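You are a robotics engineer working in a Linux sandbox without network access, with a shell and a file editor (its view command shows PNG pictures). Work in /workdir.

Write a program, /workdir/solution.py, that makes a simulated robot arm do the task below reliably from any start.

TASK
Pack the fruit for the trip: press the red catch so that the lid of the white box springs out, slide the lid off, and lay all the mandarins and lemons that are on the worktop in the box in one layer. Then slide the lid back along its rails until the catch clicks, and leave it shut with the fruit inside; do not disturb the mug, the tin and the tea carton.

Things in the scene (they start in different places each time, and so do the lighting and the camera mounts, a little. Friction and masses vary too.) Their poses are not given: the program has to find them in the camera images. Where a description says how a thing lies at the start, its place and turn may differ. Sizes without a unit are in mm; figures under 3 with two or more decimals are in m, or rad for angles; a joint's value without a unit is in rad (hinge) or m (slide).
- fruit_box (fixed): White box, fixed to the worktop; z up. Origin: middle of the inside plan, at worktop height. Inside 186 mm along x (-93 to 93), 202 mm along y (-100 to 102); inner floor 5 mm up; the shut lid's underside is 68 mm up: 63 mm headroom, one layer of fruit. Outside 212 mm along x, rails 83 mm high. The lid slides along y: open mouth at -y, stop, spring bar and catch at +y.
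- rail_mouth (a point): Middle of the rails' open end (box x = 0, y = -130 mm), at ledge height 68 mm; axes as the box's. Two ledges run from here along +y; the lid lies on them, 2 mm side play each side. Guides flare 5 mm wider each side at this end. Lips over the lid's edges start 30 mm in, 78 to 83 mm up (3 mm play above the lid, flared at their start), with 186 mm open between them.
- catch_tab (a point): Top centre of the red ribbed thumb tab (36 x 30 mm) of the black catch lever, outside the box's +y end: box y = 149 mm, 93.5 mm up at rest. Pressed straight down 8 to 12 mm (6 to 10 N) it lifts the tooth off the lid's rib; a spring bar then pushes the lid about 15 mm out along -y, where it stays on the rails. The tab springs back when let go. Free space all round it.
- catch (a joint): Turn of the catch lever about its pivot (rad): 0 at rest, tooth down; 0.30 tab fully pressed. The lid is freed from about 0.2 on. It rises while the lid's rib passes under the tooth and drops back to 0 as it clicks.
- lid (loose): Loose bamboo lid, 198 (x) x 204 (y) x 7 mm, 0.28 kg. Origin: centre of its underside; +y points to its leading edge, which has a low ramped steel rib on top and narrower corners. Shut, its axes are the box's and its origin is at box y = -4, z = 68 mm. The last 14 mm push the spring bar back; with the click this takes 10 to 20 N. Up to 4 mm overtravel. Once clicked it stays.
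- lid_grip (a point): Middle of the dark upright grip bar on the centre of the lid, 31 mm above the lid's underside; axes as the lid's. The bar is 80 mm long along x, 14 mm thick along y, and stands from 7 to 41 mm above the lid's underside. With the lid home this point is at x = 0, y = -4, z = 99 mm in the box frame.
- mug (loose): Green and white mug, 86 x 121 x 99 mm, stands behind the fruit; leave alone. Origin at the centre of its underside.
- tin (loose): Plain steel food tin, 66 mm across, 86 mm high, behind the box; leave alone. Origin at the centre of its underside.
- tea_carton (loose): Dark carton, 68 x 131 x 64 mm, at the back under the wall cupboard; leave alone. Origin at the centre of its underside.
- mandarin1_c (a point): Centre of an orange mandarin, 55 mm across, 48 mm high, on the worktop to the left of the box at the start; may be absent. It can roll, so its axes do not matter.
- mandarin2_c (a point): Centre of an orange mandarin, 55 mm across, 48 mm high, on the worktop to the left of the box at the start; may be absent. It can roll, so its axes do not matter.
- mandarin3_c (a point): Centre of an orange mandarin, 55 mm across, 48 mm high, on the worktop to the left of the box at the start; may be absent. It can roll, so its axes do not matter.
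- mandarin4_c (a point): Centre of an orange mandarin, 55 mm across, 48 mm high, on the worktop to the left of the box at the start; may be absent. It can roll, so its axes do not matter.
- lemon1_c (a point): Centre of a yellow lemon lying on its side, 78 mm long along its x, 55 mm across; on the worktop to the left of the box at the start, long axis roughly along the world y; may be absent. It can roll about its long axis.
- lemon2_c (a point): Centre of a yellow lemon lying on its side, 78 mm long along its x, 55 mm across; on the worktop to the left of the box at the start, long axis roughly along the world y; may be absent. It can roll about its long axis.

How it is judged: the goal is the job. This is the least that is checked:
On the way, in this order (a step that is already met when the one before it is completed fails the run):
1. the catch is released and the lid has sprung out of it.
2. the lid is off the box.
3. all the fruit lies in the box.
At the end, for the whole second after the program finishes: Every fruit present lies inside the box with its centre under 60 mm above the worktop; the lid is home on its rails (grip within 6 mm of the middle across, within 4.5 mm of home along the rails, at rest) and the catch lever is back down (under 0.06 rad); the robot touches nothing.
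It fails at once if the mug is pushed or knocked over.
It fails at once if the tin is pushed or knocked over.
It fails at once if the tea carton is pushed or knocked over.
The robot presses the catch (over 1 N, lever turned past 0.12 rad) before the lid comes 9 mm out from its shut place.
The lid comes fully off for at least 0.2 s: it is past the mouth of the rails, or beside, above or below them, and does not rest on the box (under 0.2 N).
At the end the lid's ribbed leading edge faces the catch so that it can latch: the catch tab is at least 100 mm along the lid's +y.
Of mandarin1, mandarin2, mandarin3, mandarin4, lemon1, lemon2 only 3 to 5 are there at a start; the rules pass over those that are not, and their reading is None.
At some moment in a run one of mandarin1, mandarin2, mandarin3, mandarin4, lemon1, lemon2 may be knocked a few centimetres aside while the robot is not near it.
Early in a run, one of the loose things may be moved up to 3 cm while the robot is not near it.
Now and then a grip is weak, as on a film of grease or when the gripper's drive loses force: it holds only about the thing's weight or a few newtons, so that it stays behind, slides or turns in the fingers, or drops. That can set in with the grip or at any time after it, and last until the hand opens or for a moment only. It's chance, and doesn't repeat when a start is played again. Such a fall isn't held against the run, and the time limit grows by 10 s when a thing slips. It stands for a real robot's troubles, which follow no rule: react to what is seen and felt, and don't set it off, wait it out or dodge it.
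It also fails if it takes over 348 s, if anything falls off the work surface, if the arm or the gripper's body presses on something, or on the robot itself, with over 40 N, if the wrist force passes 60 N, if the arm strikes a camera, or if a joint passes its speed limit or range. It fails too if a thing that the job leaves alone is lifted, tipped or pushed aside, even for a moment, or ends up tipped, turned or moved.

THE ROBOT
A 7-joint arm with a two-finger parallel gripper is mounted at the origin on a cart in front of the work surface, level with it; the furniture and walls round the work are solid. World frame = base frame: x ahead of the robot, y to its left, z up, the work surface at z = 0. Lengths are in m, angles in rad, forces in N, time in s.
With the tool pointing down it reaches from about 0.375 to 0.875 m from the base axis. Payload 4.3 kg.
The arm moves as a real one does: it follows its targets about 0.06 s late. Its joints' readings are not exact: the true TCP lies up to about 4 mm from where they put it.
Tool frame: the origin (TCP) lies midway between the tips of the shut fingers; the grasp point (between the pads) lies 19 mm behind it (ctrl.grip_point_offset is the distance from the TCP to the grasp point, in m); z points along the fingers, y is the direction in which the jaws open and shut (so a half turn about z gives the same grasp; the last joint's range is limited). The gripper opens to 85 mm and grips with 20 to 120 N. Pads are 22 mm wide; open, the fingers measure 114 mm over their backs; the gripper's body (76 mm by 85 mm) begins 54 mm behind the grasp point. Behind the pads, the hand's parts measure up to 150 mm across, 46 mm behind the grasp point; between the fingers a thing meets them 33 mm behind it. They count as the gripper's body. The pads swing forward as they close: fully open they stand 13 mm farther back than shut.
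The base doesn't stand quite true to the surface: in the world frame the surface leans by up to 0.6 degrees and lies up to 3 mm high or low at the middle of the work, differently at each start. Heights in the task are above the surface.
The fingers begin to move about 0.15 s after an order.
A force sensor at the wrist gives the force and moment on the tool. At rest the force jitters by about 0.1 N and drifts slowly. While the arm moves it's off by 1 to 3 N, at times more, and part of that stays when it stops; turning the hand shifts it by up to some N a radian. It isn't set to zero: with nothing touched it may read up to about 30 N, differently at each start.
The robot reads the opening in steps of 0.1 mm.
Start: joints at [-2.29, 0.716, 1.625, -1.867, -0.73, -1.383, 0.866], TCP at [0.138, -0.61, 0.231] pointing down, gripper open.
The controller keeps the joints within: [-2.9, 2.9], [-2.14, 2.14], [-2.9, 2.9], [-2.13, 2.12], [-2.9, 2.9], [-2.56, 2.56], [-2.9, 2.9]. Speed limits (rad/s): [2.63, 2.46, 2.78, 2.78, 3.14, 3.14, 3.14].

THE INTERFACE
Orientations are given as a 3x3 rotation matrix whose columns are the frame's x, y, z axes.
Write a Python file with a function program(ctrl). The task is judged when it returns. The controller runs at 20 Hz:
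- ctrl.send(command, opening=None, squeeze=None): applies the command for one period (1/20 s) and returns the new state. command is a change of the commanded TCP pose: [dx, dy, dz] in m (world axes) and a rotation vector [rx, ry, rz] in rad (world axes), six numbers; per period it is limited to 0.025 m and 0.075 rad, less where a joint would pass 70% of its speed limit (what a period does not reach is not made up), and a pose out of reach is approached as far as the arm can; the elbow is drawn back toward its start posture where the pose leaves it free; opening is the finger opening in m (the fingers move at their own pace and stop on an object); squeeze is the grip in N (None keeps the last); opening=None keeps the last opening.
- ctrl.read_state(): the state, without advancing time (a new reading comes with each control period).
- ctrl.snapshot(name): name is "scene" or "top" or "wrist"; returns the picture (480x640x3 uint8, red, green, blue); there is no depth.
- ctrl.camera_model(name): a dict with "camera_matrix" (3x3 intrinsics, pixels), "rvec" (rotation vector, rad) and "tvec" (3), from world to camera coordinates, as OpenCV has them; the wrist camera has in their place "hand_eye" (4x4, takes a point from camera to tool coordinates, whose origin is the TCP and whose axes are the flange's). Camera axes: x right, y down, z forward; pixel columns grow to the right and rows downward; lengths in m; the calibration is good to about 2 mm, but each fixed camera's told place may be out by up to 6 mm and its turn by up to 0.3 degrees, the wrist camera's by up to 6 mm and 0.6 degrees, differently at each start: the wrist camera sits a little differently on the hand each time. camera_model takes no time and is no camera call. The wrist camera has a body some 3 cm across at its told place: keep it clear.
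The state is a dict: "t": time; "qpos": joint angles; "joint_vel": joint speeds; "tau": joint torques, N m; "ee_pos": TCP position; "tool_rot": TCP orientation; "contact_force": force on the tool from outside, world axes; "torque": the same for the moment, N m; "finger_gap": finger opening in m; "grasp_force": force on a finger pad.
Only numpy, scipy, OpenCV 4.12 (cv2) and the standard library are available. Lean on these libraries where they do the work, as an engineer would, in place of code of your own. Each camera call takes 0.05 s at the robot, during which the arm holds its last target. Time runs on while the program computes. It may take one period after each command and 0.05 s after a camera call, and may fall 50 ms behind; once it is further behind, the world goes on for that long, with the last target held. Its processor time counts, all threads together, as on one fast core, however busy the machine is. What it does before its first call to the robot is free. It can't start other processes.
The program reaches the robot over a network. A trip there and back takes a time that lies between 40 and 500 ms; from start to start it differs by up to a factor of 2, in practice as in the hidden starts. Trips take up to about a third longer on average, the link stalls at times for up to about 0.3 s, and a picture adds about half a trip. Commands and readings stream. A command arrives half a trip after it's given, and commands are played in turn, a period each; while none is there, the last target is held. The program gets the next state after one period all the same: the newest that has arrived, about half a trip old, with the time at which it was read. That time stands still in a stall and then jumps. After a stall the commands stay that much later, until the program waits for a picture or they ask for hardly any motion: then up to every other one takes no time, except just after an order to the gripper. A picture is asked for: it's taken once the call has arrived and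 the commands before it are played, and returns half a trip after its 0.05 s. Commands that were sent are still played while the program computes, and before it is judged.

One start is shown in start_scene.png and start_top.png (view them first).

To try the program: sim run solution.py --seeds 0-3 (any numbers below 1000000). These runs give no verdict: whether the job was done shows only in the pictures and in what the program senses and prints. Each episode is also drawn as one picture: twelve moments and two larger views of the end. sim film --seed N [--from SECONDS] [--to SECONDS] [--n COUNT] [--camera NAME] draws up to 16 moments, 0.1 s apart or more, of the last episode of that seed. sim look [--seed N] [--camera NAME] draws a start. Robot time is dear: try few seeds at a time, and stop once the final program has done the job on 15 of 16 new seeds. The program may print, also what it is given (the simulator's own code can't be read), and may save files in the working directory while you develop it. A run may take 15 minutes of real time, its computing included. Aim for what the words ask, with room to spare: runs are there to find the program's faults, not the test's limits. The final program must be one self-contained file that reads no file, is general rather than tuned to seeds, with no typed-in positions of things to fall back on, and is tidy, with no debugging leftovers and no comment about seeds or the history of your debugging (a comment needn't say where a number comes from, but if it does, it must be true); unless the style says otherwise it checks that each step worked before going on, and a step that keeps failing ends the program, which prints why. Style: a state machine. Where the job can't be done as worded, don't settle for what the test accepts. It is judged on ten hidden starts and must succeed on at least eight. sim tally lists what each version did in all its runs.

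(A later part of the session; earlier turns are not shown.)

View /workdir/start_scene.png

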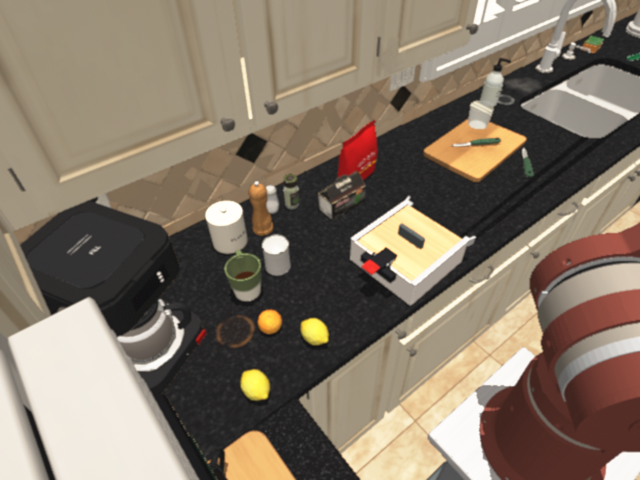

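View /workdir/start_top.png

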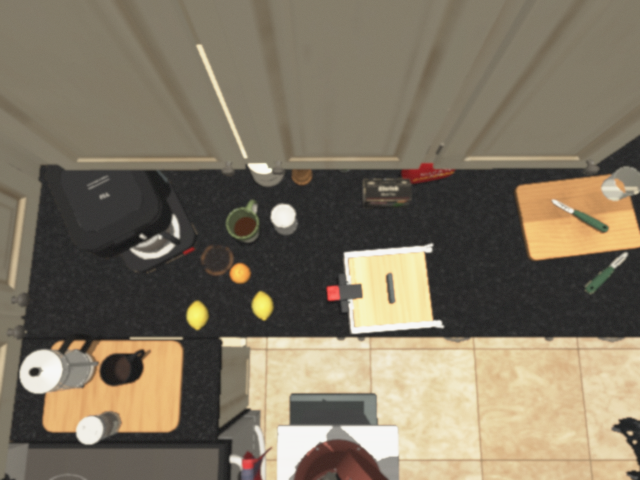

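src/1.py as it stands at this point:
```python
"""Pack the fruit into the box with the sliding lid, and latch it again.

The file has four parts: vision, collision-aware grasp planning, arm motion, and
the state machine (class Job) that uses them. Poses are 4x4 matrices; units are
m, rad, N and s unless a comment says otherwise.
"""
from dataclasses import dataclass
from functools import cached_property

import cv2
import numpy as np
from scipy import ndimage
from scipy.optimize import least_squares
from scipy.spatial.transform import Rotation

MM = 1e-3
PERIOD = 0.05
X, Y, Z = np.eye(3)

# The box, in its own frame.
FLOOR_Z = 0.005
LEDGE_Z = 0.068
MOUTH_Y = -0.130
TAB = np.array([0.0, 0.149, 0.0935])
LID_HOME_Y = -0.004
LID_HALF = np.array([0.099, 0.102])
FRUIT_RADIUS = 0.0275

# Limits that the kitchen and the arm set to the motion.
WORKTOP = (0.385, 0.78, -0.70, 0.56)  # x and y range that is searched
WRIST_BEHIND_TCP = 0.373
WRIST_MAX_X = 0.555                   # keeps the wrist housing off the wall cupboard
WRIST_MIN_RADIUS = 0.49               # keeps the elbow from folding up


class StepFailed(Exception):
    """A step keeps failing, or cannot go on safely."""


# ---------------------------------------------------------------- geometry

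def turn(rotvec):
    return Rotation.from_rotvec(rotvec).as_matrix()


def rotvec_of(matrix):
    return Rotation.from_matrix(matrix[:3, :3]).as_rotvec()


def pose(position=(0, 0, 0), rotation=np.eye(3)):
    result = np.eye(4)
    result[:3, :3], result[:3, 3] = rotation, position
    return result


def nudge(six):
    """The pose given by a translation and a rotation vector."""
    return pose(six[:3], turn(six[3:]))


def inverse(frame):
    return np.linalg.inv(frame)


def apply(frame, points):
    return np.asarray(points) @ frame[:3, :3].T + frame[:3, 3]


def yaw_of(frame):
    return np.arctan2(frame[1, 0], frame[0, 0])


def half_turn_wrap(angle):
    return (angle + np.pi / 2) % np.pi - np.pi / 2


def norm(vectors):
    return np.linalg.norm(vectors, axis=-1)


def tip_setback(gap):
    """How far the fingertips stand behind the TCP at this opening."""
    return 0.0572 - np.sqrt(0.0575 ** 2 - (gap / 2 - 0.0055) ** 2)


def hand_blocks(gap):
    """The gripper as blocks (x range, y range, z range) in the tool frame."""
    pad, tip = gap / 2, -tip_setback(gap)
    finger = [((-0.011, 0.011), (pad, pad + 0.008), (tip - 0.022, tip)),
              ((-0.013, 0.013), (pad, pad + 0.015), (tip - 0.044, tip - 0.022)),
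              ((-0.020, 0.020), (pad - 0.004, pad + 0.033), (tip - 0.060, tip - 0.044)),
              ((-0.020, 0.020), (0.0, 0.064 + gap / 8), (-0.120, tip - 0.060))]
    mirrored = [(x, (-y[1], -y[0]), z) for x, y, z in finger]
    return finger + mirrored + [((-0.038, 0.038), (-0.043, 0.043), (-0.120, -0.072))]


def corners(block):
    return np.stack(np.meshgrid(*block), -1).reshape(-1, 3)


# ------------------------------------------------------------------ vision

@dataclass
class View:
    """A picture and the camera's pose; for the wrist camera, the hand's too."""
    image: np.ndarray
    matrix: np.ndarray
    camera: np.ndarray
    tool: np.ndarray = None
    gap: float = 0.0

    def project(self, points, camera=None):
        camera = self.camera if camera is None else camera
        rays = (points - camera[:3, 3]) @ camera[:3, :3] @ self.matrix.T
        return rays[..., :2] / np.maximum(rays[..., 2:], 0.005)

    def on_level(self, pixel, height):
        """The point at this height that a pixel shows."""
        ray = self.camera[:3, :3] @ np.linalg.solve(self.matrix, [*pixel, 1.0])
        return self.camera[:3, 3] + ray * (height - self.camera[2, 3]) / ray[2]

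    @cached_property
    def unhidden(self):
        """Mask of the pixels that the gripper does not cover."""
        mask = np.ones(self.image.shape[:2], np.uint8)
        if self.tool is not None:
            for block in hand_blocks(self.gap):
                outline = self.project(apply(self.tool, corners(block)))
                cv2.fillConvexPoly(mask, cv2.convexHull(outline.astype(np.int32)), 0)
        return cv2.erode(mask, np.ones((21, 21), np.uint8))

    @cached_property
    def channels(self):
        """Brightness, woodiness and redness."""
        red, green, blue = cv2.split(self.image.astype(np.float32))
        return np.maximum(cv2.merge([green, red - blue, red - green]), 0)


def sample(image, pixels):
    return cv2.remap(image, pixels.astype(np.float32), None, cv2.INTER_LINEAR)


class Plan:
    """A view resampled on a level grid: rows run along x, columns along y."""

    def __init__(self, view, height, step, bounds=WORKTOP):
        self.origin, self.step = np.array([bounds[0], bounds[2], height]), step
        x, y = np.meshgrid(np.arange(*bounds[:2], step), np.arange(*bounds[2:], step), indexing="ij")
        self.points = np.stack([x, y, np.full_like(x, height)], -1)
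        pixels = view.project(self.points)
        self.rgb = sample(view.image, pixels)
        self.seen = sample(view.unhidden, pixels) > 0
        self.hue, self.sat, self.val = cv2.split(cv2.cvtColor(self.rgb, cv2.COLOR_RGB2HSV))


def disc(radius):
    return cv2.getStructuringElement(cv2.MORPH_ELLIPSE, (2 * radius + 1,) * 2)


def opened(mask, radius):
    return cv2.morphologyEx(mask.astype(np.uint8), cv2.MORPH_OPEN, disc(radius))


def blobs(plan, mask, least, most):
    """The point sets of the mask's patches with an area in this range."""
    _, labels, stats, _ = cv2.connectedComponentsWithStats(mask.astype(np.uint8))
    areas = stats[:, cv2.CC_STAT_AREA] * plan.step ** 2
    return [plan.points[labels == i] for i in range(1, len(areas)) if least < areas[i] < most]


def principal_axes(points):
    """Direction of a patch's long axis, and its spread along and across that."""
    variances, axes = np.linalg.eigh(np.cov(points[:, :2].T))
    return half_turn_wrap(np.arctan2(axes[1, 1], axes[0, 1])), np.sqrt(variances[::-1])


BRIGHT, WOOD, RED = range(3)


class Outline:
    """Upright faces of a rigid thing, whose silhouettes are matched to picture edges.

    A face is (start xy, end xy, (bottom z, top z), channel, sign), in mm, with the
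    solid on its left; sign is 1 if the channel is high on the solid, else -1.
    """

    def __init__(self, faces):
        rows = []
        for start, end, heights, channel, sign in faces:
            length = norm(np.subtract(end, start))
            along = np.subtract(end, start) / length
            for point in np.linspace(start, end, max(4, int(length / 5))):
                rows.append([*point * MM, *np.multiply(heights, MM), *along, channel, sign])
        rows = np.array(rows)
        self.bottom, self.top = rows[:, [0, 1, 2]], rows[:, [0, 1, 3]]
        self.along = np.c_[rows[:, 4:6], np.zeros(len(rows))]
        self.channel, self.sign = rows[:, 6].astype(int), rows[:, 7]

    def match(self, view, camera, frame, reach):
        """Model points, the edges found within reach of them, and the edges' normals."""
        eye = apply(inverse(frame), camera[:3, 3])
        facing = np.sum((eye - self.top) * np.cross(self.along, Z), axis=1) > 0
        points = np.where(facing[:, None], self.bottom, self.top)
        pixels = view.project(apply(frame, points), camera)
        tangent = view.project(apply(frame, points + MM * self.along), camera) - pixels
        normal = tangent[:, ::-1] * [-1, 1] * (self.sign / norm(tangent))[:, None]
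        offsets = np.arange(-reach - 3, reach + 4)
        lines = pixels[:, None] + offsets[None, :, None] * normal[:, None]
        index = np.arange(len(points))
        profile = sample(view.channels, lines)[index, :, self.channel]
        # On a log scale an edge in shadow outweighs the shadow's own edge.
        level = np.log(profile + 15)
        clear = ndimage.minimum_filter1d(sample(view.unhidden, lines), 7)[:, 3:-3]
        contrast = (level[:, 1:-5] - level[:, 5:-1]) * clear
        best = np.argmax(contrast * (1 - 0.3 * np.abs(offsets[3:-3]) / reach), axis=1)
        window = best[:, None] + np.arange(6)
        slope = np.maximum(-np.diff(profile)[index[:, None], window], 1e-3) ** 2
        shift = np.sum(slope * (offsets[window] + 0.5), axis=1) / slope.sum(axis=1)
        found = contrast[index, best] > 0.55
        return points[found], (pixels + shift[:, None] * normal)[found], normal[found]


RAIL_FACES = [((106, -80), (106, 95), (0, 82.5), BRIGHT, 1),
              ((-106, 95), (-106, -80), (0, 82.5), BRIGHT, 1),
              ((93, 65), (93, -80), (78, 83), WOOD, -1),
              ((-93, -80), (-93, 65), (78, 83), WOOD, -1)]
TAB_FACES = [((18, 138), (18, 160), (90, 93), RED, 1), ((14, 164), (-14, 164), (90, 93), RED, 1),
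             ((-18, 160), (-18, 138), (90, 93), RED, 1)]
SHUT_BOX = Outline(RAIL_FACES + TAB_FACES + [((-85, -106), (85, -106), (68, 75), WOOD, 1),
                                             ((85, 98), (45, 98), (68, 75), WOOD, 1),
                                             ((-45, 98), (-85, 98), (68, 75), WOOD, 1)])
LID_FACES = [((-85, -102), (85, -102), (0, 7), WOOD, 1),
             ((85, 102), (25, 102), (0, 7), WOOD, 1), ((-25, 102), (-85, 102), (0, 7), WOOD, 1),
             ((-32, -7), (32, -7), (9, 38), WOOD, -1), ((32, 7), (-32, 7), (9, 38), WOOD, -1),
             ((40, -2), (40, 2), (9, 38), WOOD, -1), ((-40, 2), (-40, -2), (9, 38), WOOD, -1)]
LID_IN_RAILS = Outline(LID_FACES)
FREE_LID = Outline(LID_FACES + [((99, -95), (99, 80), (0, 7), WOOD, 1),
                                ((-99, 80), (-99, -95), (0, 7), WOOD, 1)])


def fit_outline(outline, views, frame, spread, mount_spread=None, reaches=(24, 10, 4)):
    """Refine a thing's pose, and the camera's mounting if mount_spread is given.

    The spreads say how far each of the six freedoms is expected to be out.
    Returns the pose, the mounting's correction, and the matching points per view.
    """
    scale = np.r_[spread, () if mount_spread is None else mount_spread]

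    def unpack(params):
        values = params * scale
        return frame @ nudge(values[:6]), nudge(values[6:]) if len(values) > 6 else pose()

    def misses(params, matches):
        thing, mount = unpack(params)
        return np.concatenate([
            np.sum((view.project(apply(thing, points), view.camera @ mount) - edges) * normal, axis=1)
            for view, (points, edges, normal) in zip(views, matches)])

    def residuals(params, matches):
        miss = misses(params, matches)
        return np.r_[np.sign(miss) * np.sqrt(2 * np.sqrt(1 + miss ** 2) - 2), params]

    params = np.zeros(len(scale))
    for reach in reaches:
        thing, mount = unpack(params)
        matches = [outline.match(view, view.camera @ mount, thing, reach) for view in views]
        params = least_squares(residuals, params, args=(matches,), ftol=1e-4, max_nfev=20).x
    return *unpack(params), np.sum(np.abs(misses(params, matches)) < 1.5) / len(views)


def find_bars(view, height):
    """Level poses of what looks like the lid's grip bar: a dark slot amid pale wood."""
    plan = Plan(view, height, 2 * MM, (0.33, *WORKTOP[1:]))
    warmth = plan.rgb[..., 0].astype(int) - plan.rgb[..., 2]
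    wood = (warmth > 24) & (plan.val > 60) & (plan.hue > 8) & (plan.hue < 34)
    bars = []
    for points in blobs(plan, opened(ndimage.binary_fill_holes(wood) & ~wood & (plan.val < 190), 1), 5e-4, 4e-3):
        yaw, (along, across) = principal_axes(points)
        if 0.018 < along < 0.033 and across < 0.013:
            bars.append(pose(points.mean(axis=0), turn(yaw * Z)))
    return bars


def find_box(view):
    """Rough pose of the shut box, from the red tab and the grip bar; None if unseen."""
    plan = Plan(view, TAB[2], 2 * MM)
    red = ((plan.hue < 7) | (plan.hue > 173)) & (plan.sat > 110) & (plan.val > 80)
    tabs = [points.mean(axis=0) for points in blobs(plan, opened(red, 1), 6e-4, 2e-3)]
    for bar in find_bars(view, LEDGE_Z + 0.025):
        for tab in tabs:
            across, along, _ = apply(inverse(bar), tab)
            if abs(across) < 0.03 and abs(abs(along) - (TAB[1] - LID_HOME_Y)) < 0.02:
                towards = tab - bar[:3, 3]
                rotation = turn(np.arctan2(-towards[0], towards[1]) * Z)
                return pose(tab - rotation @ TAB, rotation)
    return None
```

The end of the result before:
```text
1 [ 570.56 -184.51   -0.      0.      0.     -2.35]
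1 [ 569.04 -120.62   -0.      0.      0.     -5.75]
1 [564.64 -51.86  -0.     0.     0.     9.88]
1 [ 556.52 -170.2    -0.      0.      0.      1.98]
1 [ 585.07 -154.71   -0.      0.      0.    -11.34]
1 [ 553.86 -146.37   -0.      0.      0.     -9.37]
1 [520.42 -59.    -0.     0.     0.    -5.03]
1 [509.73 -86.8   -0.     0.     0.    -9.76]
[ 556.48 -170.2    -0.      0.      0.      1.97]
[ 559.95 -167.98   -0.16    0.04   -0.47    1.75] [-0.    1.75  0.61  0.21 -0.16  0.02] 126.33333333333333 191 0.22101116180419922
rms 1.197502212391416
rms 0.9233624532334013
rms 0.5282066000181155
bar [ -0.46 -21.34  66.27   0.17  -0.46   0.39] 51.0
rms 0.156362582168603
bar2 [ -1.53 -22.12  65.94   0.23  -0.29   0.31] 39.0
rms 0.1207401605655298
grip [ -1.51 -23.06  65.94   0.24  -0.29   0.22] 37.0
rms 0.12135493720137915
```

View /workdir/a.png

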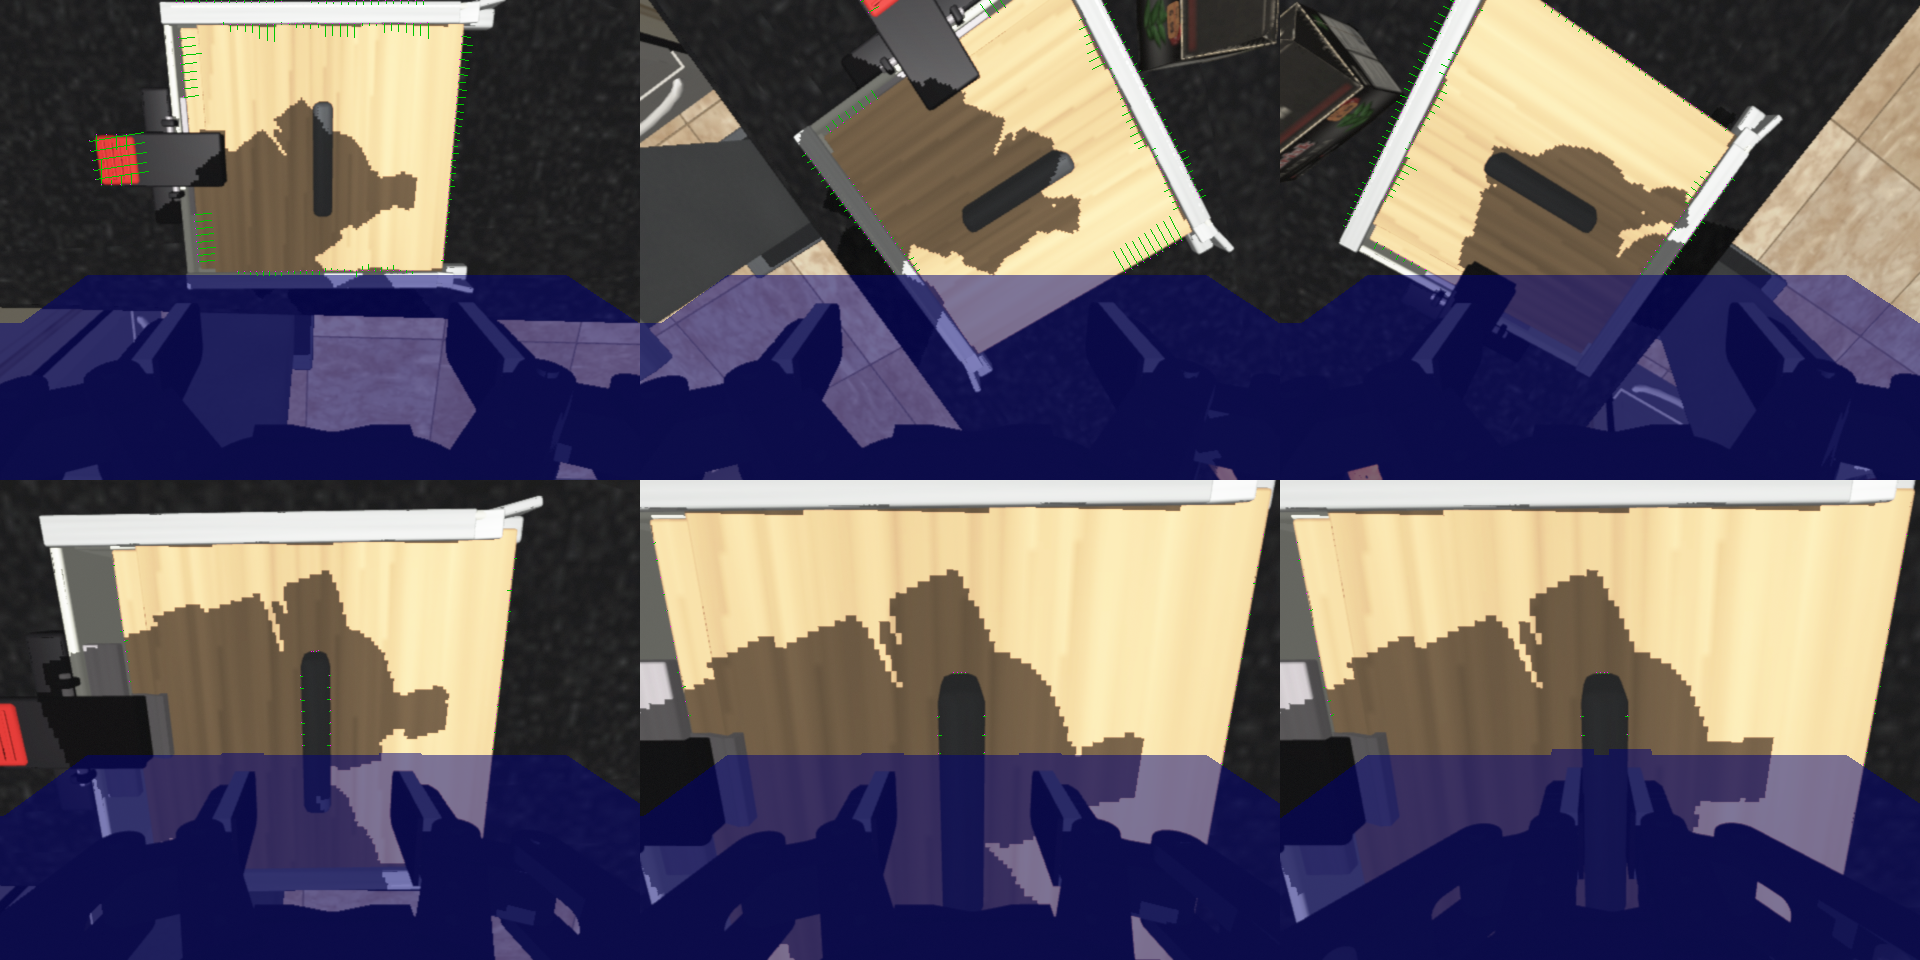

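```bash
cd /workdir; python3 - <<'E'
s=open('src/1.py').read()
s=s.replace('''def hand_blocks(gap):
    """The gripper as blocks''','''def finger_blocks(gap):
    """The fingers and their links as blocks''').replace('''    mirrored = [(x, (-y[1], -y[0]), z) for x, y, z in finger]
    return finger + mirrored + [((-0.038, 0.038), (-0.043, 0.043), (-0.120, -0.072))]
''','''    return finger + [(x, (-y[1], -y[0]), z) for x, y, z in finger]
''').replace('in hand_blocks(','in finger_blocks(').replace('def corners(block):\n    return np.stack(np.meshgrid(*block), -1).reshape(-1, 3)','def grid(*axes):\n    return np.stack(np.meshgrid(*axes), -1).reshape(-1, len(axes))').replace('corners(block)','grid(*block)')
open('src/1.py','w').write(s)
E
cat > src/2.py <<'E'

def find_lid(view, box):
    """Pose of the lid, be it in the rails, on the worktop or leaning between the two."""
    fits = []
    for height, slope, outline in ((LEDGE_Z, 0, LID_IN_RAILS), (0, 0, FREE_LID), (LEDGE_Z / 2, 0.35, FREE_LID)):
        for bar in find_bars(view, box[2, 3] + height + 0.025):
            rotation = turn(half_turn_wrap(yaw_of(bar) - yaw_of(box)) * Z) @ box[:3, :3] @ turn(slope * X)
            guess = pose(bar[:3, 3] - 0.025 * rotation[:, 2], rotation)
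            lid, _, support = fit_outline(outline, [view], guess, [0.01] * 3 + [0.05] * 3)
            fits.append((support, lid))
    support, lid = max(fits, key=lambda fit: fit[0], default=(0, None))
    return lid if support > 45 else None


@dataclass(eq=False)
class Fruit:
    centre: np.ndarray
    is_lemon: bool
    yaw: float = 0.0
    perched: bool = False  # lies on top of something

    @property
    def rest_height(self):
        return FRUIT_RADIUS if self.is_lemon else 0.024

    @property
    def half_core(self):
        """Half the length of the line that, thickened by the radius, encloses it."""
        return 0.011 if self.is_lemon else 0.0


def find_fruit(view, ground, bounds=WORKTOP):
    """The fruit that a view shows whole, lying on a surface at this height."""
    level, step = ground + 0.026, 1.5 * MM
    plan = Plan(view, level, step, bounds)
    ripe = (plan.sat > 112) & (plan.val > 45) & (plan.hue > 8) & (plan.hue < 36)
    ripe = opened(cv2.morphologyEx(ripe.astype(np.uint8), cv2.MORPH_CLOSE, disc(1)), 5)
    depth = cv2.distanceTransform(ripe, cv2.DIST_L2, cv2.DIST_MASK_PRECISE) * step
    patches = ndimage.label(ripe)[0]
    depth[np.isin(patches, patches[depth > 0.045])] = 0  # boards and the like
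    points, ridge = plan.points[depth > 0], ndimage.gaussian_filter(depth, 1.5)[depth > 0]
    hues, clear = plan.hue[depth > 0], ndimage.binary_erosion(plan.seen, iterations=2)[depth > 0]
    peaks = []
    while ridge.size and ridge.max() > 0.017:
        peaks.append(points[np.argmax(ridge)])
        ridge[norm(points - peaks[-1]) < 0.040] = 0
    if not peaks:
        return []
    owner = np.argmin(norm(points[:, None] - np.array(peaks)), axis=1)
    found = []
    for i, peak in enumerate(peaks):
        core = norm(points - peak) < 0.020
        own = (owner == i) & (norm(points - peak) < 0.042)
        if clear[own].mean() < 0.85:
            continue
        yaw, (_, across) = principal_axes(points[own])
        fruit = Fruit(points[own].mean(axis=0), np.percentile(hues[core], 30) > 20, yaw)
        # From close above, a fruit that looks too wide is nearer than the ground allows.
        rise = (view.camera[:3, 3] - fruit.centre) * (1 - FRUIT_RADIUS / (2 * across))
        fruit.perched = view.tool is not None and rise[2] > 0.022
        fruit.centre += rise if fruit.perched else (ground + fruit.rest_height - level) * Z
        found.append(fruit)
    return found


def find_round_top(view, height, radius, is_colour, hollow):
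    """Centre of the best-matching ring or disc of a colour; None if it is hidden."""
    plan = Plan(view, height, 2 * MM, (0.52, 0.84, -0.05, 0.48))
    size = round(radius / plan.step)
    distance = norm(np.moveaxis(np.mgrid[-size - 4:size + 5, -size - 4:size + 5], 0, -1))
    inside = (distance <= size) & (distance > (size - 4 if hollow else -1))
    around = (distance > size + 1) & (distance <= size + 4)
    match = cv2.filter2D(is_colour(plan).astype(np.float32), -1, inside / inside.sum() - around / around.sum())
    return plan.points.reshape(-1, 3)[np.argmax(match)] if match.max() > 0.55 else None


def mug_green(plan):
    return (plan.hue > 30) & (plan.hue < 70) & (plan.sat > 45) & (plan.val > 45)


def tin_white(plan):
    return (plan.sat < 40) & (plan.val > 185)


def find_parking(view, box):
    """A pose on bare worktop for the lid, near where it leaves the rails."""
    plan = Plan(view, 0.01, 4 * MM)
    clutter = opened((plan.val > 130) & (plan.points[..., 0] > 0.41), 1)
    clutter = apply(inverse(box), plan.points[clutter > 0])[:, :2]
    clutter = clutter[clutter[:, 1] < MOUTH_Y - 0.04]
    nearest = np.array([0, MOUTH_Y - LID_HALF[1] - 0.016, 0])
    spots = nearest + grid(np.arange(-0.2, 0.1, 0.01), np.arange(0, -0.05, -0.01), [0])
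    ahead = apply(box, spots)[:, 0]
    spots = spots[(ahead > WORKTOP[0] + 0.085) & (ahead < 0.58)]
    room = [np.min(np.max(np.abs(clutter - spot[:2]) - LID_HALF, axis=1), initial=0.025) for spot in spots]
    best = np.argmax(room - 0.05 * norm(spots - nearest))
    if room[best] < 0.004:
        raise StepFailed("there is no room to put the lid down")
    return pose(spots[best])


# ---------------------------------------------------------------- planning

@dataclass
class Column:
    """An obstacle that reaches down to the worktop: a rectangle with its top centre
    at `top`, widened in plan by `radius` and thickened all round by `rounding`."""
    top: np.ndarray
    half: tuple = (0.0, 0.0)
    yaw: float = 0.0
    radius: float = 0.0
    rounding: float = 0.0

    def distance(self, points):
        x, y, up = turn(-self.yaw * Z).astype(np.float32) @ (points - self.top).astype(np.float32).T
        x, y = np.abs(x) - float(self.half[0]), np.abs(y) - float(self.half[1])
        return corner_distance(corner_distance(x, y) - self.radius, up) - self.rounding


def corner_distance(a, b):
    return np.sqrt(np.maximum(a, 0) ** 2 + np.maximum(b, 0) ** 2) + np.minimum(np.maximum(a, b), 0)


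def clearance(columns, centres, offsets):
    """For each centre, the least distance of the points round it from the columns."""
    points = (centres[:, None] + offsets).reshape(-1, 3)
    least = np.ones(len(points), np.float32)
    for column in columns:
        least = np.minimum(least, column.distance(points))
    return least.reshape(len(centres), -1).min(axis=1)


# No-go zones: the coffee machine's foot and body, and the strip under the wall cupboard.
NO_GO = [Column(np.array([0.700, 0.535, 0.05]), (0.135, 0.100), 0.44),
         Column(np.array([0.715, 0.550, 0.35]), (0.130, 0.100), 0.44),
         Column(np.array([0.900, 0.000, 0.07]), (0.200, 1.000))]


def box_columns(box):
    parts = [(99.5, -10, 6.5, 120, 83), (-99.5, -10, 6.5, 120, 83),  # x, y, half sizes, top in mm: rails,
             (0, -104, 100, 4, 68), (0, 107, 100, 5, 83),            # end walls,
             (0, 105, 42, 25, 78), (0, 116, 19, 49, 96)]             # spring bar, catch lever
    return [Column(apply(box, [x, y, top]), (half_x, half_y), yaw_of(box))
            for x, y, half_x, half_y, top in np.array(parts) * MM]


def fruit_columns(fruits):
    return [Column(f.centre, (f.half_core, 0), f.yaw, rounding=FRUIT_RADIUS) for f in fruits]


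def wrist_x_range(y):
    return np.sqrt(np.maximum(WRIST_MIN_RADIUS ** 2 - y ** 2, 0)), WRIST_MAX_X


def least_lean(position):
    """The lean of the hand towards +x that keeps the wrist in its range."""
    wrist_x = np.clip(position[0], *wrist_x_range(position[1]))
    return np.arcsin((wrist_x - position[0]) / WRIST_BEHIND_TCP)


def hand_down(yaw, lean_x=0.0, lean_y=0.0):
    """Tool pointing down, jaws along y at zero yaw, the wrist leaning towards +x and +y."""
    return turn([-lean_y, lean_x, 0]) @ turn(yaw * Z) @ np.diag([1.0, -1, -1])


def upright(position, yaw):
    return pose(position, hand_down(yaw, least_lean(position)))


FRUIT_IN_HAND = np.array([0, 0, -0.015])
RELEASE_GAP = 0.063
HAND_BODY = ((-0.038, 0.038), (-0.043, 0.043), (-0.120, -0.072))


def hand_points(gap):
    """Points on the gripper's leading faces, from the centre of a held fruit."""
    faces = [grid(np.linspace(*x, 3), y, z[1:]) for x, y, z in finger_blocks(gap)]
    x, y, z = HAND_BODY
    return np.vstack(faces + [grid(np.linspace(*x, 4), np.linspace(*y, 4), z[1:])]) - FRUIT_IN_HAND


def holding(centre, rotation):
    return pose(centre - rotation @ FRUIT_IN_HAND, rotation)


def wrist_fits(centres, rotation):
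    wrist = centres - rotation @ (FRUIT_IN_HAND + WRIST_BEHIND_TCP * Z)
    least, most = wrist_x_range(wrist[:, 1])
    return (wrist[:, 0] > least - 0.015) & (wrist[:, 0] < most + 0.005)


def plan_grasp(fruit, others, solids, ground):
    """The roomiest grasp as (room, tool pose, opening); None if solids are in the way."""
    centre = fruit.centre[None]
    neighbours = fruit_columns(others)
    solids = [solid for solid in solids if solid.distance(centre)[0] < 0.15]
    if fruit.is_lemon:
        yaws = [(fruit.yaw + skew + flip, abs(skew)) for skew in (0, -0.25, 0.25) for flip in (0, np.pi)]
    else:
        yaws = [(yaw, 0) for yaw in np.radians(np.arange(-60, 120, 15))]
    best, best_score = None, -np.inf
    for gap in (0.078, 0.067):
        hand = hand_points(gap)
        for (yaw, skew), (lean_x, lean_y) in product(yaws, grid((0, -0.15, -0.3, 0.15), (0, -0.2, 0.2))):
            rotation = hand_down(yaw, least_lean(fruit.centre) + lean_x, lean_y)
            points = hand @ rotation.T
            if (not -1.2 < yaw < 1.95 or not wrist_fits(centre, rotation)[0]
                    or fruit.centre[2] + points[:, 2].min() < ground + 0.004):
                continue
            camera = rotation @ (WRIST_CAMERA - FRUIT_IN_HAND)
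            hard = min(clearance(solids, centre, points)[0], clearance(solids, centre, camera)[0] - 0.03)
            soft = clearance(neighbours, centre, points)[0]
            score = (2 * min(hard, 0.012) + min(soft, 0.008) + 0.3 * gap - 0.002 * abs(yaw)
                     - 0.02 * skew - 0.015 * np.hypot(lean_x, lean_y))
            if hard > 0.001 and score > best_score:
                best, best_score = (min(hard, soft), holding(fruit.centre, rotation), gap), score
    return best


def plan_placing(fruit, packed, box):
    """Tool pose that lays the fruit far out in the box, with room for fruit and hand."""
    walls, neighbours = box_columns(box), fruit_columns(packed)
    spots = grid(np.linspace(-0.06, 0.06, 25), np.linspace(-0.065, 0.065, 27), [FLOOR_Z + fruit.rest_height])
    free = clearance(neighbours, apply(box, spots), np.zeros(3))
    spots = spots[free > min(0, free.max() - 0.01)]
    hand = hand_points(RELEASE_GAP)
    core = np.outer([-1, 0, 1], fruit.half_core * X)
    best, best_score = None, -np.inf
    for yaw, lean_x, lean_y in grid((0, np.pi / 2), (0, -0.15, -0.3, 0.15), (0, 0.17)):
        rotation = turn(yaw_of(box) * Z) @ hand_down(yaw, lean_x, lean_y)
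        points = hand @ rotation.T
        usable = spots[wrist_fits(apply(box, spots), rotation)]
        if not len(usable) or fruit.rest_height + points[:, 2].min() < 0.004:
            continue
        centres = apply(box, usable)
        hard = clearance(walls, centres, points)
        wall_room = clearance(walls, centres, core @ rotation.T) - FRUIT_RADIUS
        fruit_room = clearance(neighbours, centres, core @ rotation.T) - FRUIT_RADIUS
        soft = clearance(neighbours, centres, points)
        score = (3 * np.minimum(hard, 0.006) + 2 * np.minimum(wall_room, 0.004)
                 + 2 * np.minimum(fruit_room, 0.005) + np.minimum(soft, 0.005)
                 + 0.1 * norm(usable[:, :2]) - 0.0004 * yaw - 0.003 * np.hypot(lean_x, lean_y))
        score[(hard < 0.003) | (wall_room < 0.002) | (fruit_room < -0.012)] = -np.inf
        if score.max() > best_score:
            best, best_score = holding(centres[np.argmax(score)], rotation), score.max()
    if best is None:
        raise StepFailed("there is no room left in the box")
    return best

E
sed -i 's/^from functools import cached_property/&\nfrom itertools import product/; s/^WRIST_BEHIND_TCP = 0.373/&\nWRIST_CAMERA = np.array([0.068, 0, -0.143])/' src/1.py
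cat > t2.py <<'E'
exec(open('t1.py').read().split('for g in')[0]);exec(open('src/2.py').read())
for g in sorted(glob.glob('d/p_*')):
    d=pickle.load(open(g,'rb'));v=fixed(d['top'],d['top_m']);b=find_box(v);t=time.time();F=find_fruit(v,0);t1=time.time()-t
    mug=find_round_top(v,.099,.043,mug_green,True);tin=find_round_top(v,.086,.033,tin_white,False)
    print(mug,tin,six(b@find_parking(v,b)),t1)
    for f in F:
        t=time.time();r=plan_grasp(f,[o for o in F if o is not f],NO_GO+box_columns(b)+[Column(mug,radius=.043,rounding=.008)],0)
        print('   ',f.centre*1e3,f.is_lemon,round(f.yaw,2),r and (round(r[0]*1e3,1),round(yaw_of(r[1]),2),r[1][:2,2],r[2]),round(time.time()-t,2))
rng=np.random.default_rng(0);ims=[]
for k in range(24):
    box=pose([rng.uniform(.49,.61),rng.uniform(-.2,-.04),0],turn(Z*rng.uniform(-.2,.2)));P=[];im=np.zeros((260,240,3),'u1');cv2.rectangle(im,(27,28),(213,230),(255,255,255));o=[]
    for l in ([1,1,0,0,0] if k%2 else [1,0,0,0,0]):
        f=Fruit(np.zeros(3),bool(l));t=time.time();T=plan_placing(f,P,box);t=time.time()-t;f.centre=apply(T,FRUIT_IN_HAND);f.yaw=yaw_of(T)
        o.append((round(1e3*min(.02,clearance(fruit_columns(P),f.centre[None],hand_points(RELEASE_GAP)@T[:3,:3].T)[0])),round(1e3*min(.02,clearance(fruit_columns(P),f.centre[None],np.zeros(3))[0]-.0275))))
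        f.centre[:2]+=rng.normal(0,.004,2);P.append(f);q=apply(inverse(box),f.centre)*1e3;c=(int(120+q[0]),int(130-q[1]))
        cv2.ellipse(im,c,(39 if l else 27,27),-np.degrees(f.yaw-yaw_of(box)),0,360,(0,200,255));cv2.putText(im,'%d %d'%(len(P),np.degrees(f.yaw-yaw_of(box))),(c[0]-15,c[1]),0,.4,(255,255,255))
    print(o,round(t,2));ims.append(im)
cv2.imwrite('a.png',np.vstack([np.hstack(ims[i:i+6]) for i in range(0,24,6)]))
E
python3 t2.py
```

View /workdir/a.png

```text
None [0.76 0.16 0.09] [ 480.44 -429.02   -0.      0.      0.     -2.35] 0.10022616386413574
Traceback (most recent call last):
  File "/workdir/t2.py", line 7, in <module>
    t=time.time();r=plan_grasp(f,[o for o in F if o is not f],NO_GO+box_columns(b)+[Column(mug,radius=.043,rounding=.008)],0)
                    ~~~~~~~~~~^^^^^^^^^^^^^^^^^^^^^^^^^^^^^^^^^^^^^^^^^^^^^^^^^^^^^^^^^^^^^^^^^^^^^^^^^^^^^^^^^^^^^^^^^^^^^^^
  File "<string>", line 196, in plan_grasp
  File "<string>", line 115, in distance
TypeError: unsupported operand type(s) for -: 'float' and 'NoneType'
```

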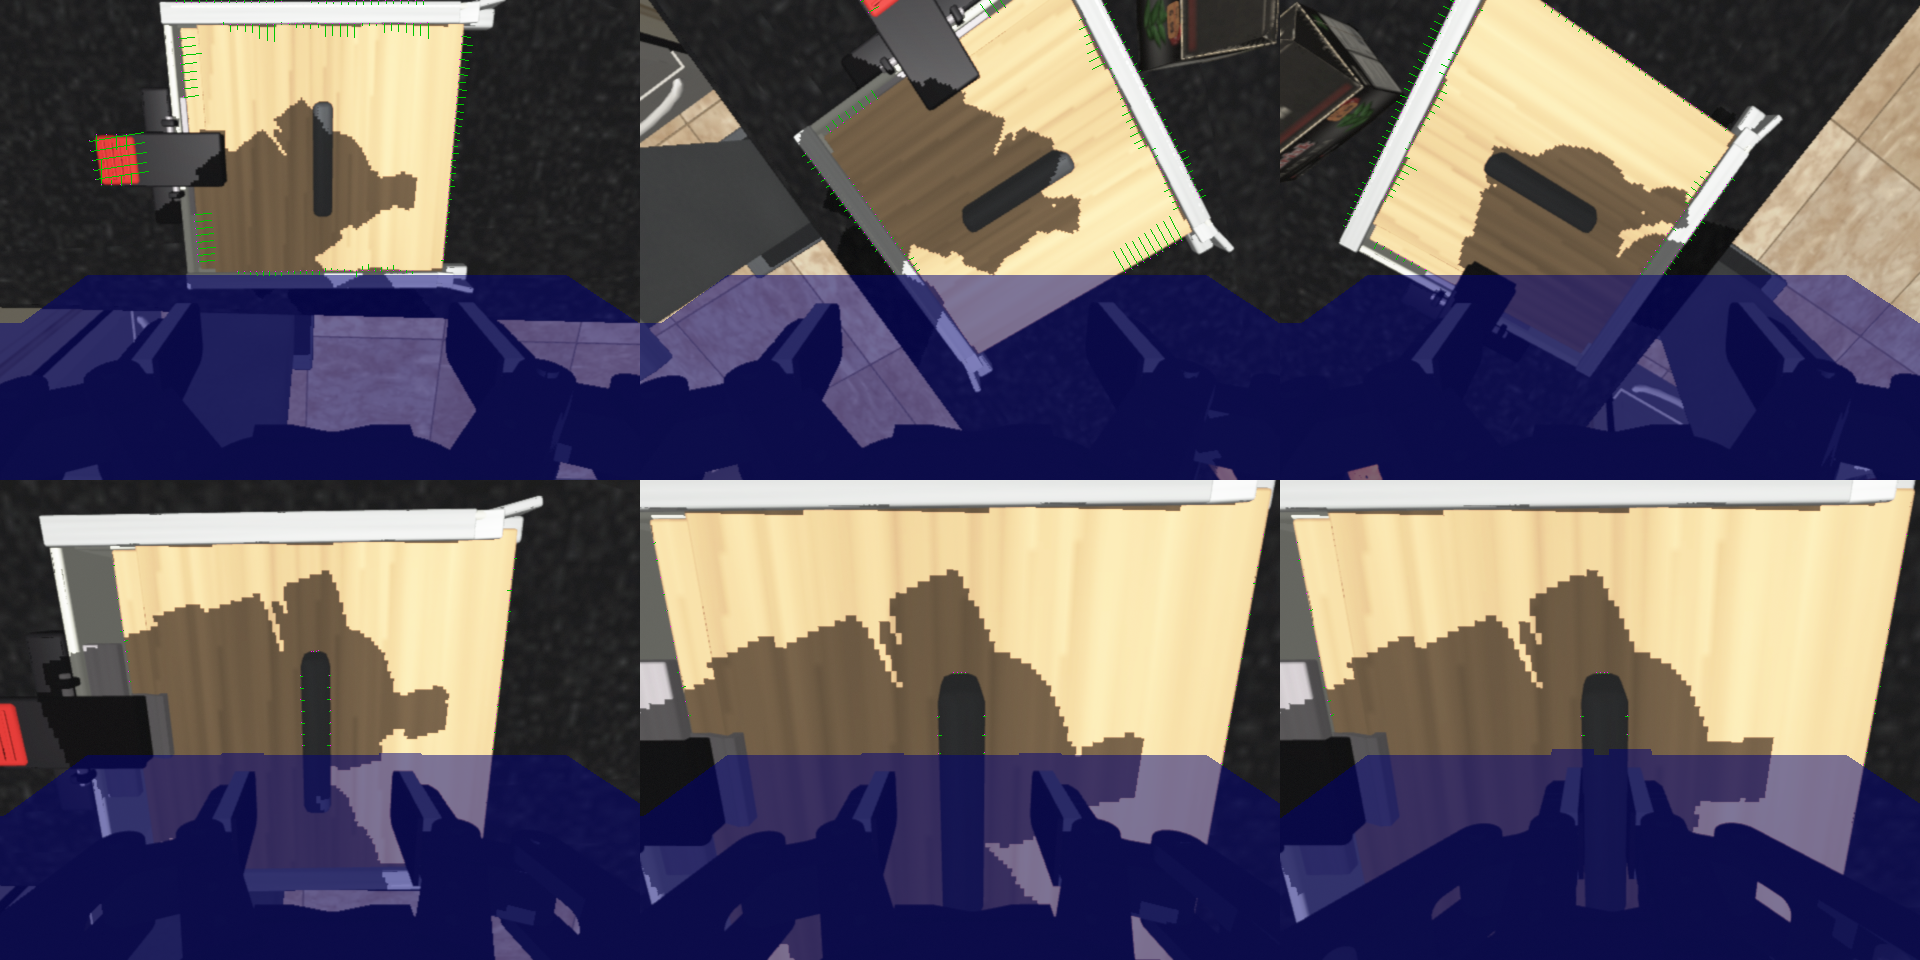

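```bash
cd /workdir; sed -i 's/(plan.hue > 30) & (plan.hue < 70) & (plan.sat > 45) & (plan.val > 45)/(plan.hue > 24) \& (plan.hue < 70) \& (plan.sat > 35) \& (plan.val > 45) \& (plan.val < 190)/' src/2.py; sed -i 's/    return plan.points.reshape(-1, 3)\[np.argmax(match)\]/    print("DBG",match.max())\n&/' src/2.py; sed -i 's/precision=2/precision=3/' t1.py; python3 t2.py; sed -i '/DBG/d' src/2.py
```

```text
DBG 0.52479386
DBG 0.9946816
None [0.756 0.16  0.086] [ 480.443 -429.016   -0.       0.       0.      -2.353] 0.1069021224975586
Traceback (most recent call last):
  File "/workdir/t2.py", line 7, in <module>
    t=time.time();r=plan_grasp(f,[o for o in F if o is not f],NO_GO+box_columns(b)+[Column(mug,radius=.043,rounding=.008)],0)
                    ~~~~~~~~~~^^^^^^^^^^^^^^^^^^^^^^^^^^^^^^^^^^^^^^^^^^^^^^^^^^^^^^^^^^^^^^^^^^^^^^^^^^^^^^^^^^^^^^^^^^^^^^^
  File "<string>", line 197, in plan_grasp
  File "<string>", line 116, in distance
TypeError: unsupported operand type(s) for -: 'float' and 'NoneType'
```

```bash
cd /workdir; cat > t3.py <<'E'
exec(open('t1.py').read().split('for g in')[0]);exec(open('src/2.py').read())
I=[]
for g in sorted(glob.glob('d/p_*')):
    d=pickle.load(open(g,'rb'));v=fixed(d['top'],d['top_m']);p=Plan(v,.099,.001,(.58,.78,.2,.38));r=p.rgb.astype(int)
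    I.append(np.vstack([p.rgb,np.dstack([mug_green(p)*255]*3),np.dstack([np.clip((2*r[...,1]-r[...,0]-r[...,2])*6,0,255)]*3)]).astype('u1'))
cv2.imwrite('a.png',np.hstack(I)[...,::-1])
E
python3 t3.py
```

View /workdir/a.png

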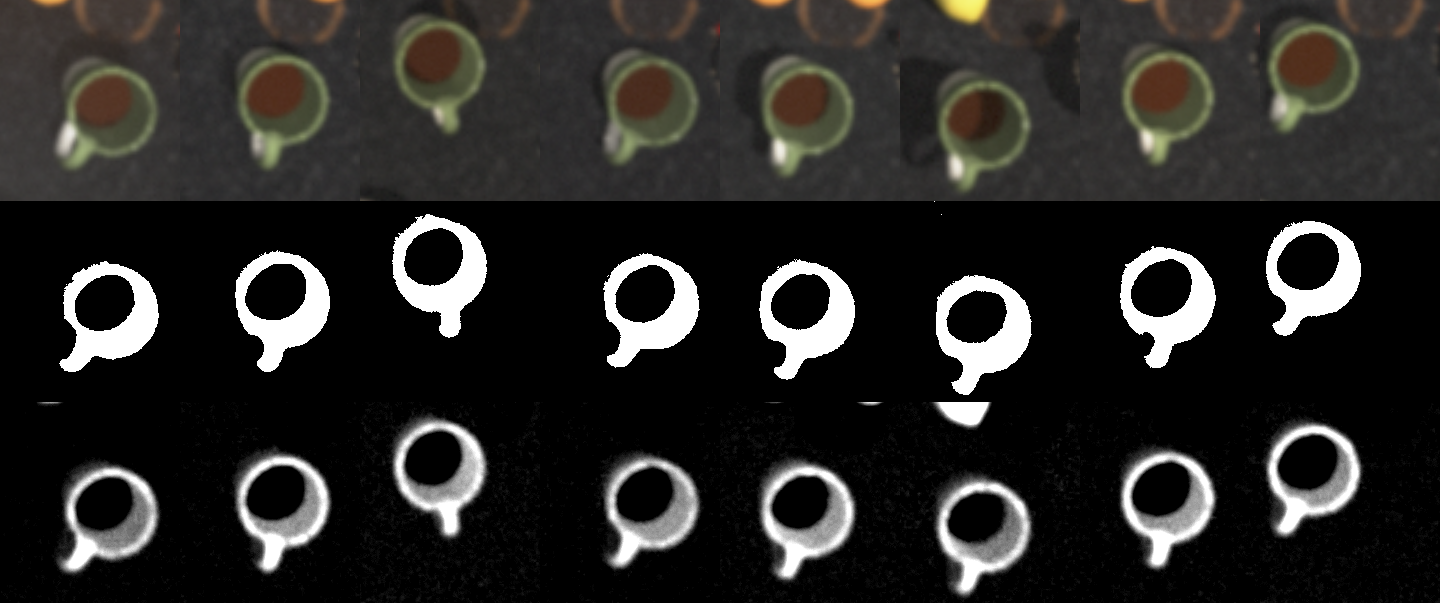

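```bash
cd /workdir; sed -i 's/    size = round(radius \/ plan.step)/    size = round((radius + 0.003) \/ plan.step)  # blur widens it/' src/2.py; sed -i 's/    return plan.points.reshape(-1, 3)\[np.argmax(match)\]/    print("DBG",match.max())\n&/' src/2.py; python3 t2.py; sed -i '/DBG/d' src/2.py
```

View /workdir/a.png

```text
DBG 0.8048972
DBG 0.839445
[0.69  0.31  0.099] [0.756 0.158 0.086] [ 480.443 -429.016   -0.       0.       0.      -2.353] 0.1713881492614746
    [457.85  319.238  27.5  ] True -0.2 (np.float32(47.6), np.float64(-0.2), array([0., 0.]), 0.078) 0.06
    [555.593 357.028  27.5  ] True 1.21 (np.float32(17.8), np.float64(1.21), array([0.002, 0.   ]), 0.078) 0.1
    [454.448 147.794  27.5  ] True 0.29 (np.float32(53.7), np.float64(0.29), array([-0.034,  0.   ]), 0.078) 0.04
    [568.716 262.155  27.5  ] True 0.75 (np.float32(13.8), np.float64(0.75), array([0.037, 0.   ]), 0.078) 0.1
    [565.904 157.507  27.5  ] True 0.26 (np.float32(17.8), np.float64(0.26), array([0.029, 0.   ]), 0.078) 0.09
    [698.773 319.797  24.   ] False -1.02 None 0.15
DBG 0.8632264
DBG 0.8662042
[0.678 0.302 0.099] [0.75  0.156 0.086] [ 544.198 -367.368   -0.       0.       0.      -5.75 ] 0.146148681640625
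    [566.581 361.08   27.5  ] True 1.04 (np.float32(5.6), np.float64(1.04), array([0.18, 0.  ]), 0.067) 0.11
    [466.368 364.659  27.5  ] True 1.19 (np.float32(16.1), np.float64(1.19), array([0., 0.]), 0.078) 0.08
    [689.061 310.265  24.   ] False -0.94 None 0.1
    [588.325 115.556  27.5  ] True 0.0 (np.float32(9.8), np.float64(0.01), array([ 0.089, -0.198]), 0.067) 0.09
DBG 0.8368013
DBG 0.82160556
[0.644 0.278 0.099] [0.71  0.148 0.086] [ 577.639 -301.326   -0.       0.       0.       9.88 ] 0.0846567153930664
    [474.956 314.586  27.5  ] True -0.19 (np.float32(31.0), np.float64(-0.19), array([0., 0.]), 0.078) 0.12
    [541.025 213.483  27.5  ] True -0.35 (np.float32(15.1), np.float64(-0.35), array([0.149, 0.   ]), 0.078) 0.09
    [551.792 373.029  24.   ] False 1.26 (np.float32(14.9), np.float64(-0.26), array([0., 0.]), 0.078) 0.39
    [452.46  164.407  24.   ] False 1.29 (np.float32(29.3), np.float64(0.0), array([-0.024,  0.   ]), 0.078) 0.24
    [650.74  286.817  24.   ] False -0.68 None 0.22
DBG 0.8303527
DBG 0.8235877
[0.68  0.31  0.099] [0.752 0.134 0.086] [ 555.1   -418.398   -0.       0.       0.       1.981] 0.10216403007507324
    [551.341 167.222  24.   ] False 1.06 (np.float32(62.5), np.float64(0.0), array([0., 0.]), 0.078) 0.24
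    [449.742 356.131  24.   ] False 1.22 (np.float32(19.8), np.float64(0.0), array([0., 0.]), 0.078) 0.18
    [452.736 258.227  24.   ] False 1.08 (np.float32(19.8), np.float64(0.0), array([0., 0.]), 0.078) 0.18
    [691.184 319.592  24.   ] False -0.89 None 0.13
DBG 0.8019115
DBG 0.8572845
[0.688 0.286 0.099] [0.744 0.136 0.086] [ 526.503 -395.9     -0.       0.       0.     -11.339] 0.14886784553527832
    [483.249 307.666  27.5  ] True 0.47 (np.float32(26.7), np.float64(0.47), array([0., 0.]), 0.078) 0.09
    [571.695 362.913  24.   ] False 1.04 (np.float32(11.7), np.float64(0.0), array([0.045, 0.   ]), 0.078) 0.4
    [569.274 260.904  24.   ] False 1.07 (np.float32(20.4), np.float64(0.0), array([0.038, 0.   ]), 0.078) 0.35
    [557.631 159.297  24.   ] False 0.77 (np.float32(22.6), np.float64(0.0), array([0.007, 0.   ]), 0.078) 0.25
    [460.434 172.977  24.   ] False 1.28 (np.float32(40.8), np.float64(0.0), array([0., 0.]), 0.078) 0.12
    [698.597 293.416  24.   ] False -0.94 None 0.1
DBG 0.77897996
DBG 0.83448964
[0.702 0.282 0.099] [0.758 0.144 0.086] [ 513.492 -391.064   -0.       0.       0.      -9.368] 0.11899638175964355
    [564.588 167.138  24.   ] False 1.02 (np.float32(17.7), np.float64(0.0), array([0.026, 0.   ]), 0.078) 0.38
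    [560.302 356.228  24.   ] False 1.2 (np.float32(9.5), np.float64(-0.26), array([0.014, 0.   ]), 0.078) 0.44
    [455.641 169.913  24.   ] False 1.16 (np.float32(19.6), np.float64(0.0), array([-0.011,  0.   ]), 0.078) 0.16
    [459.466 267.494  24.   ] False 1.19 (np.float32(19.6), np.float64(0.0), array([0., 0.]), 0.078) 0.22
    [574.971 270.01   27.5  ] True 0.32 (np.float32(10.8), np.float64(0.32), array([0.054, 0.   ]), 0.078) 0.14
DBG 0.8176096
DBG 0.85827553
[0.674 0.286 0.099] [0.708 0.126 0.086] [ 498.689 -306.049   -0.       0.       0.      -5.028] 0.08762025833129883
    [566.064 268.211  27.5  ] True 1.05 (np.float32(11.5), np.float64(1.06), array([0.178, 0.198]), 0.078) 0.11
    [453.48  269.167  27.5  ] True 1.16 (np.float32(24.0), np.float64(1.16), array([0., 0.]), 0.078) 0.07
    [685.737 294.896  24.   ] False -0.94 None 0.14
    [468.762 352.581  27.5  ] True 0.46 (np.float32(6.7), np.float64(0.46), array([0., 0.]), 0.078) 0.08
DBG 0.8638728
DBG 0.8364718
[0.648 0.252 0.099] [0.728 0.142 0.086] [ 477.535 -332.903   -0.       0.       0.      -9.762] 0.09879660606384277
    [464.399 237.185  27.5  ] True 0.06 (np.float32(34.8), np.float64(0.06), array([0., 0.]), 0.078) 0.07
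    [586.27  123.863  27.5  ] True 0.29 (np.float32(11.3), np.float64(0.29), array([ 0.083, -0.198]), 0.078) 0.14
    [555.041 355.866  27.5  ] True 1.07 (np.float32(12.5), np.float64(1.07), array([0., 0.]), 0.078) 0.13
    [557.379 263.006  27.5  ] True 1.05 None 0.12
    [460.772 367.236  27.5  ] True 1.18 (np.float32(12.8), np.float64(1.18), array([0., 0.]), 0.078) 0.09
    [655.644 259.173  24.   ] False -1.01 None 0.26
[(20, 20), (20, 20), (11, 6), (-10, 7), (0, -7)] 0.09
[(20, 20), (20, 20), (20, 12), (-14, 2), (-7, -8)] 0.1
[(20, 20), (20, 20), (20, 20), (-12, 4), (-19, -11)] 0.07
[(20, 20), (20, 20), (20, 14), (-13, 6), (-7, -5)] 0.15
[(20, 20), (20, 20), (20, 20), (-14, -2), (-2, -7)] 0.09
Traceback (most recent call last):
  File "/workdir/t2.py", line 13, in <module>
    f=Fruit(np.zeros(3),bool(l));t=time.time();T=plan_placing(f,P,box);t=time.time()-t;f.centre=apply(T,FRUIT_IN_HAND);f.yaw=yaw_of(T)
                                                 ~~~~~~~~~~~~^^^^^^^^^
  File "<string>", line 248, in plan_placing
StepFailed: there is no room left in the box
```

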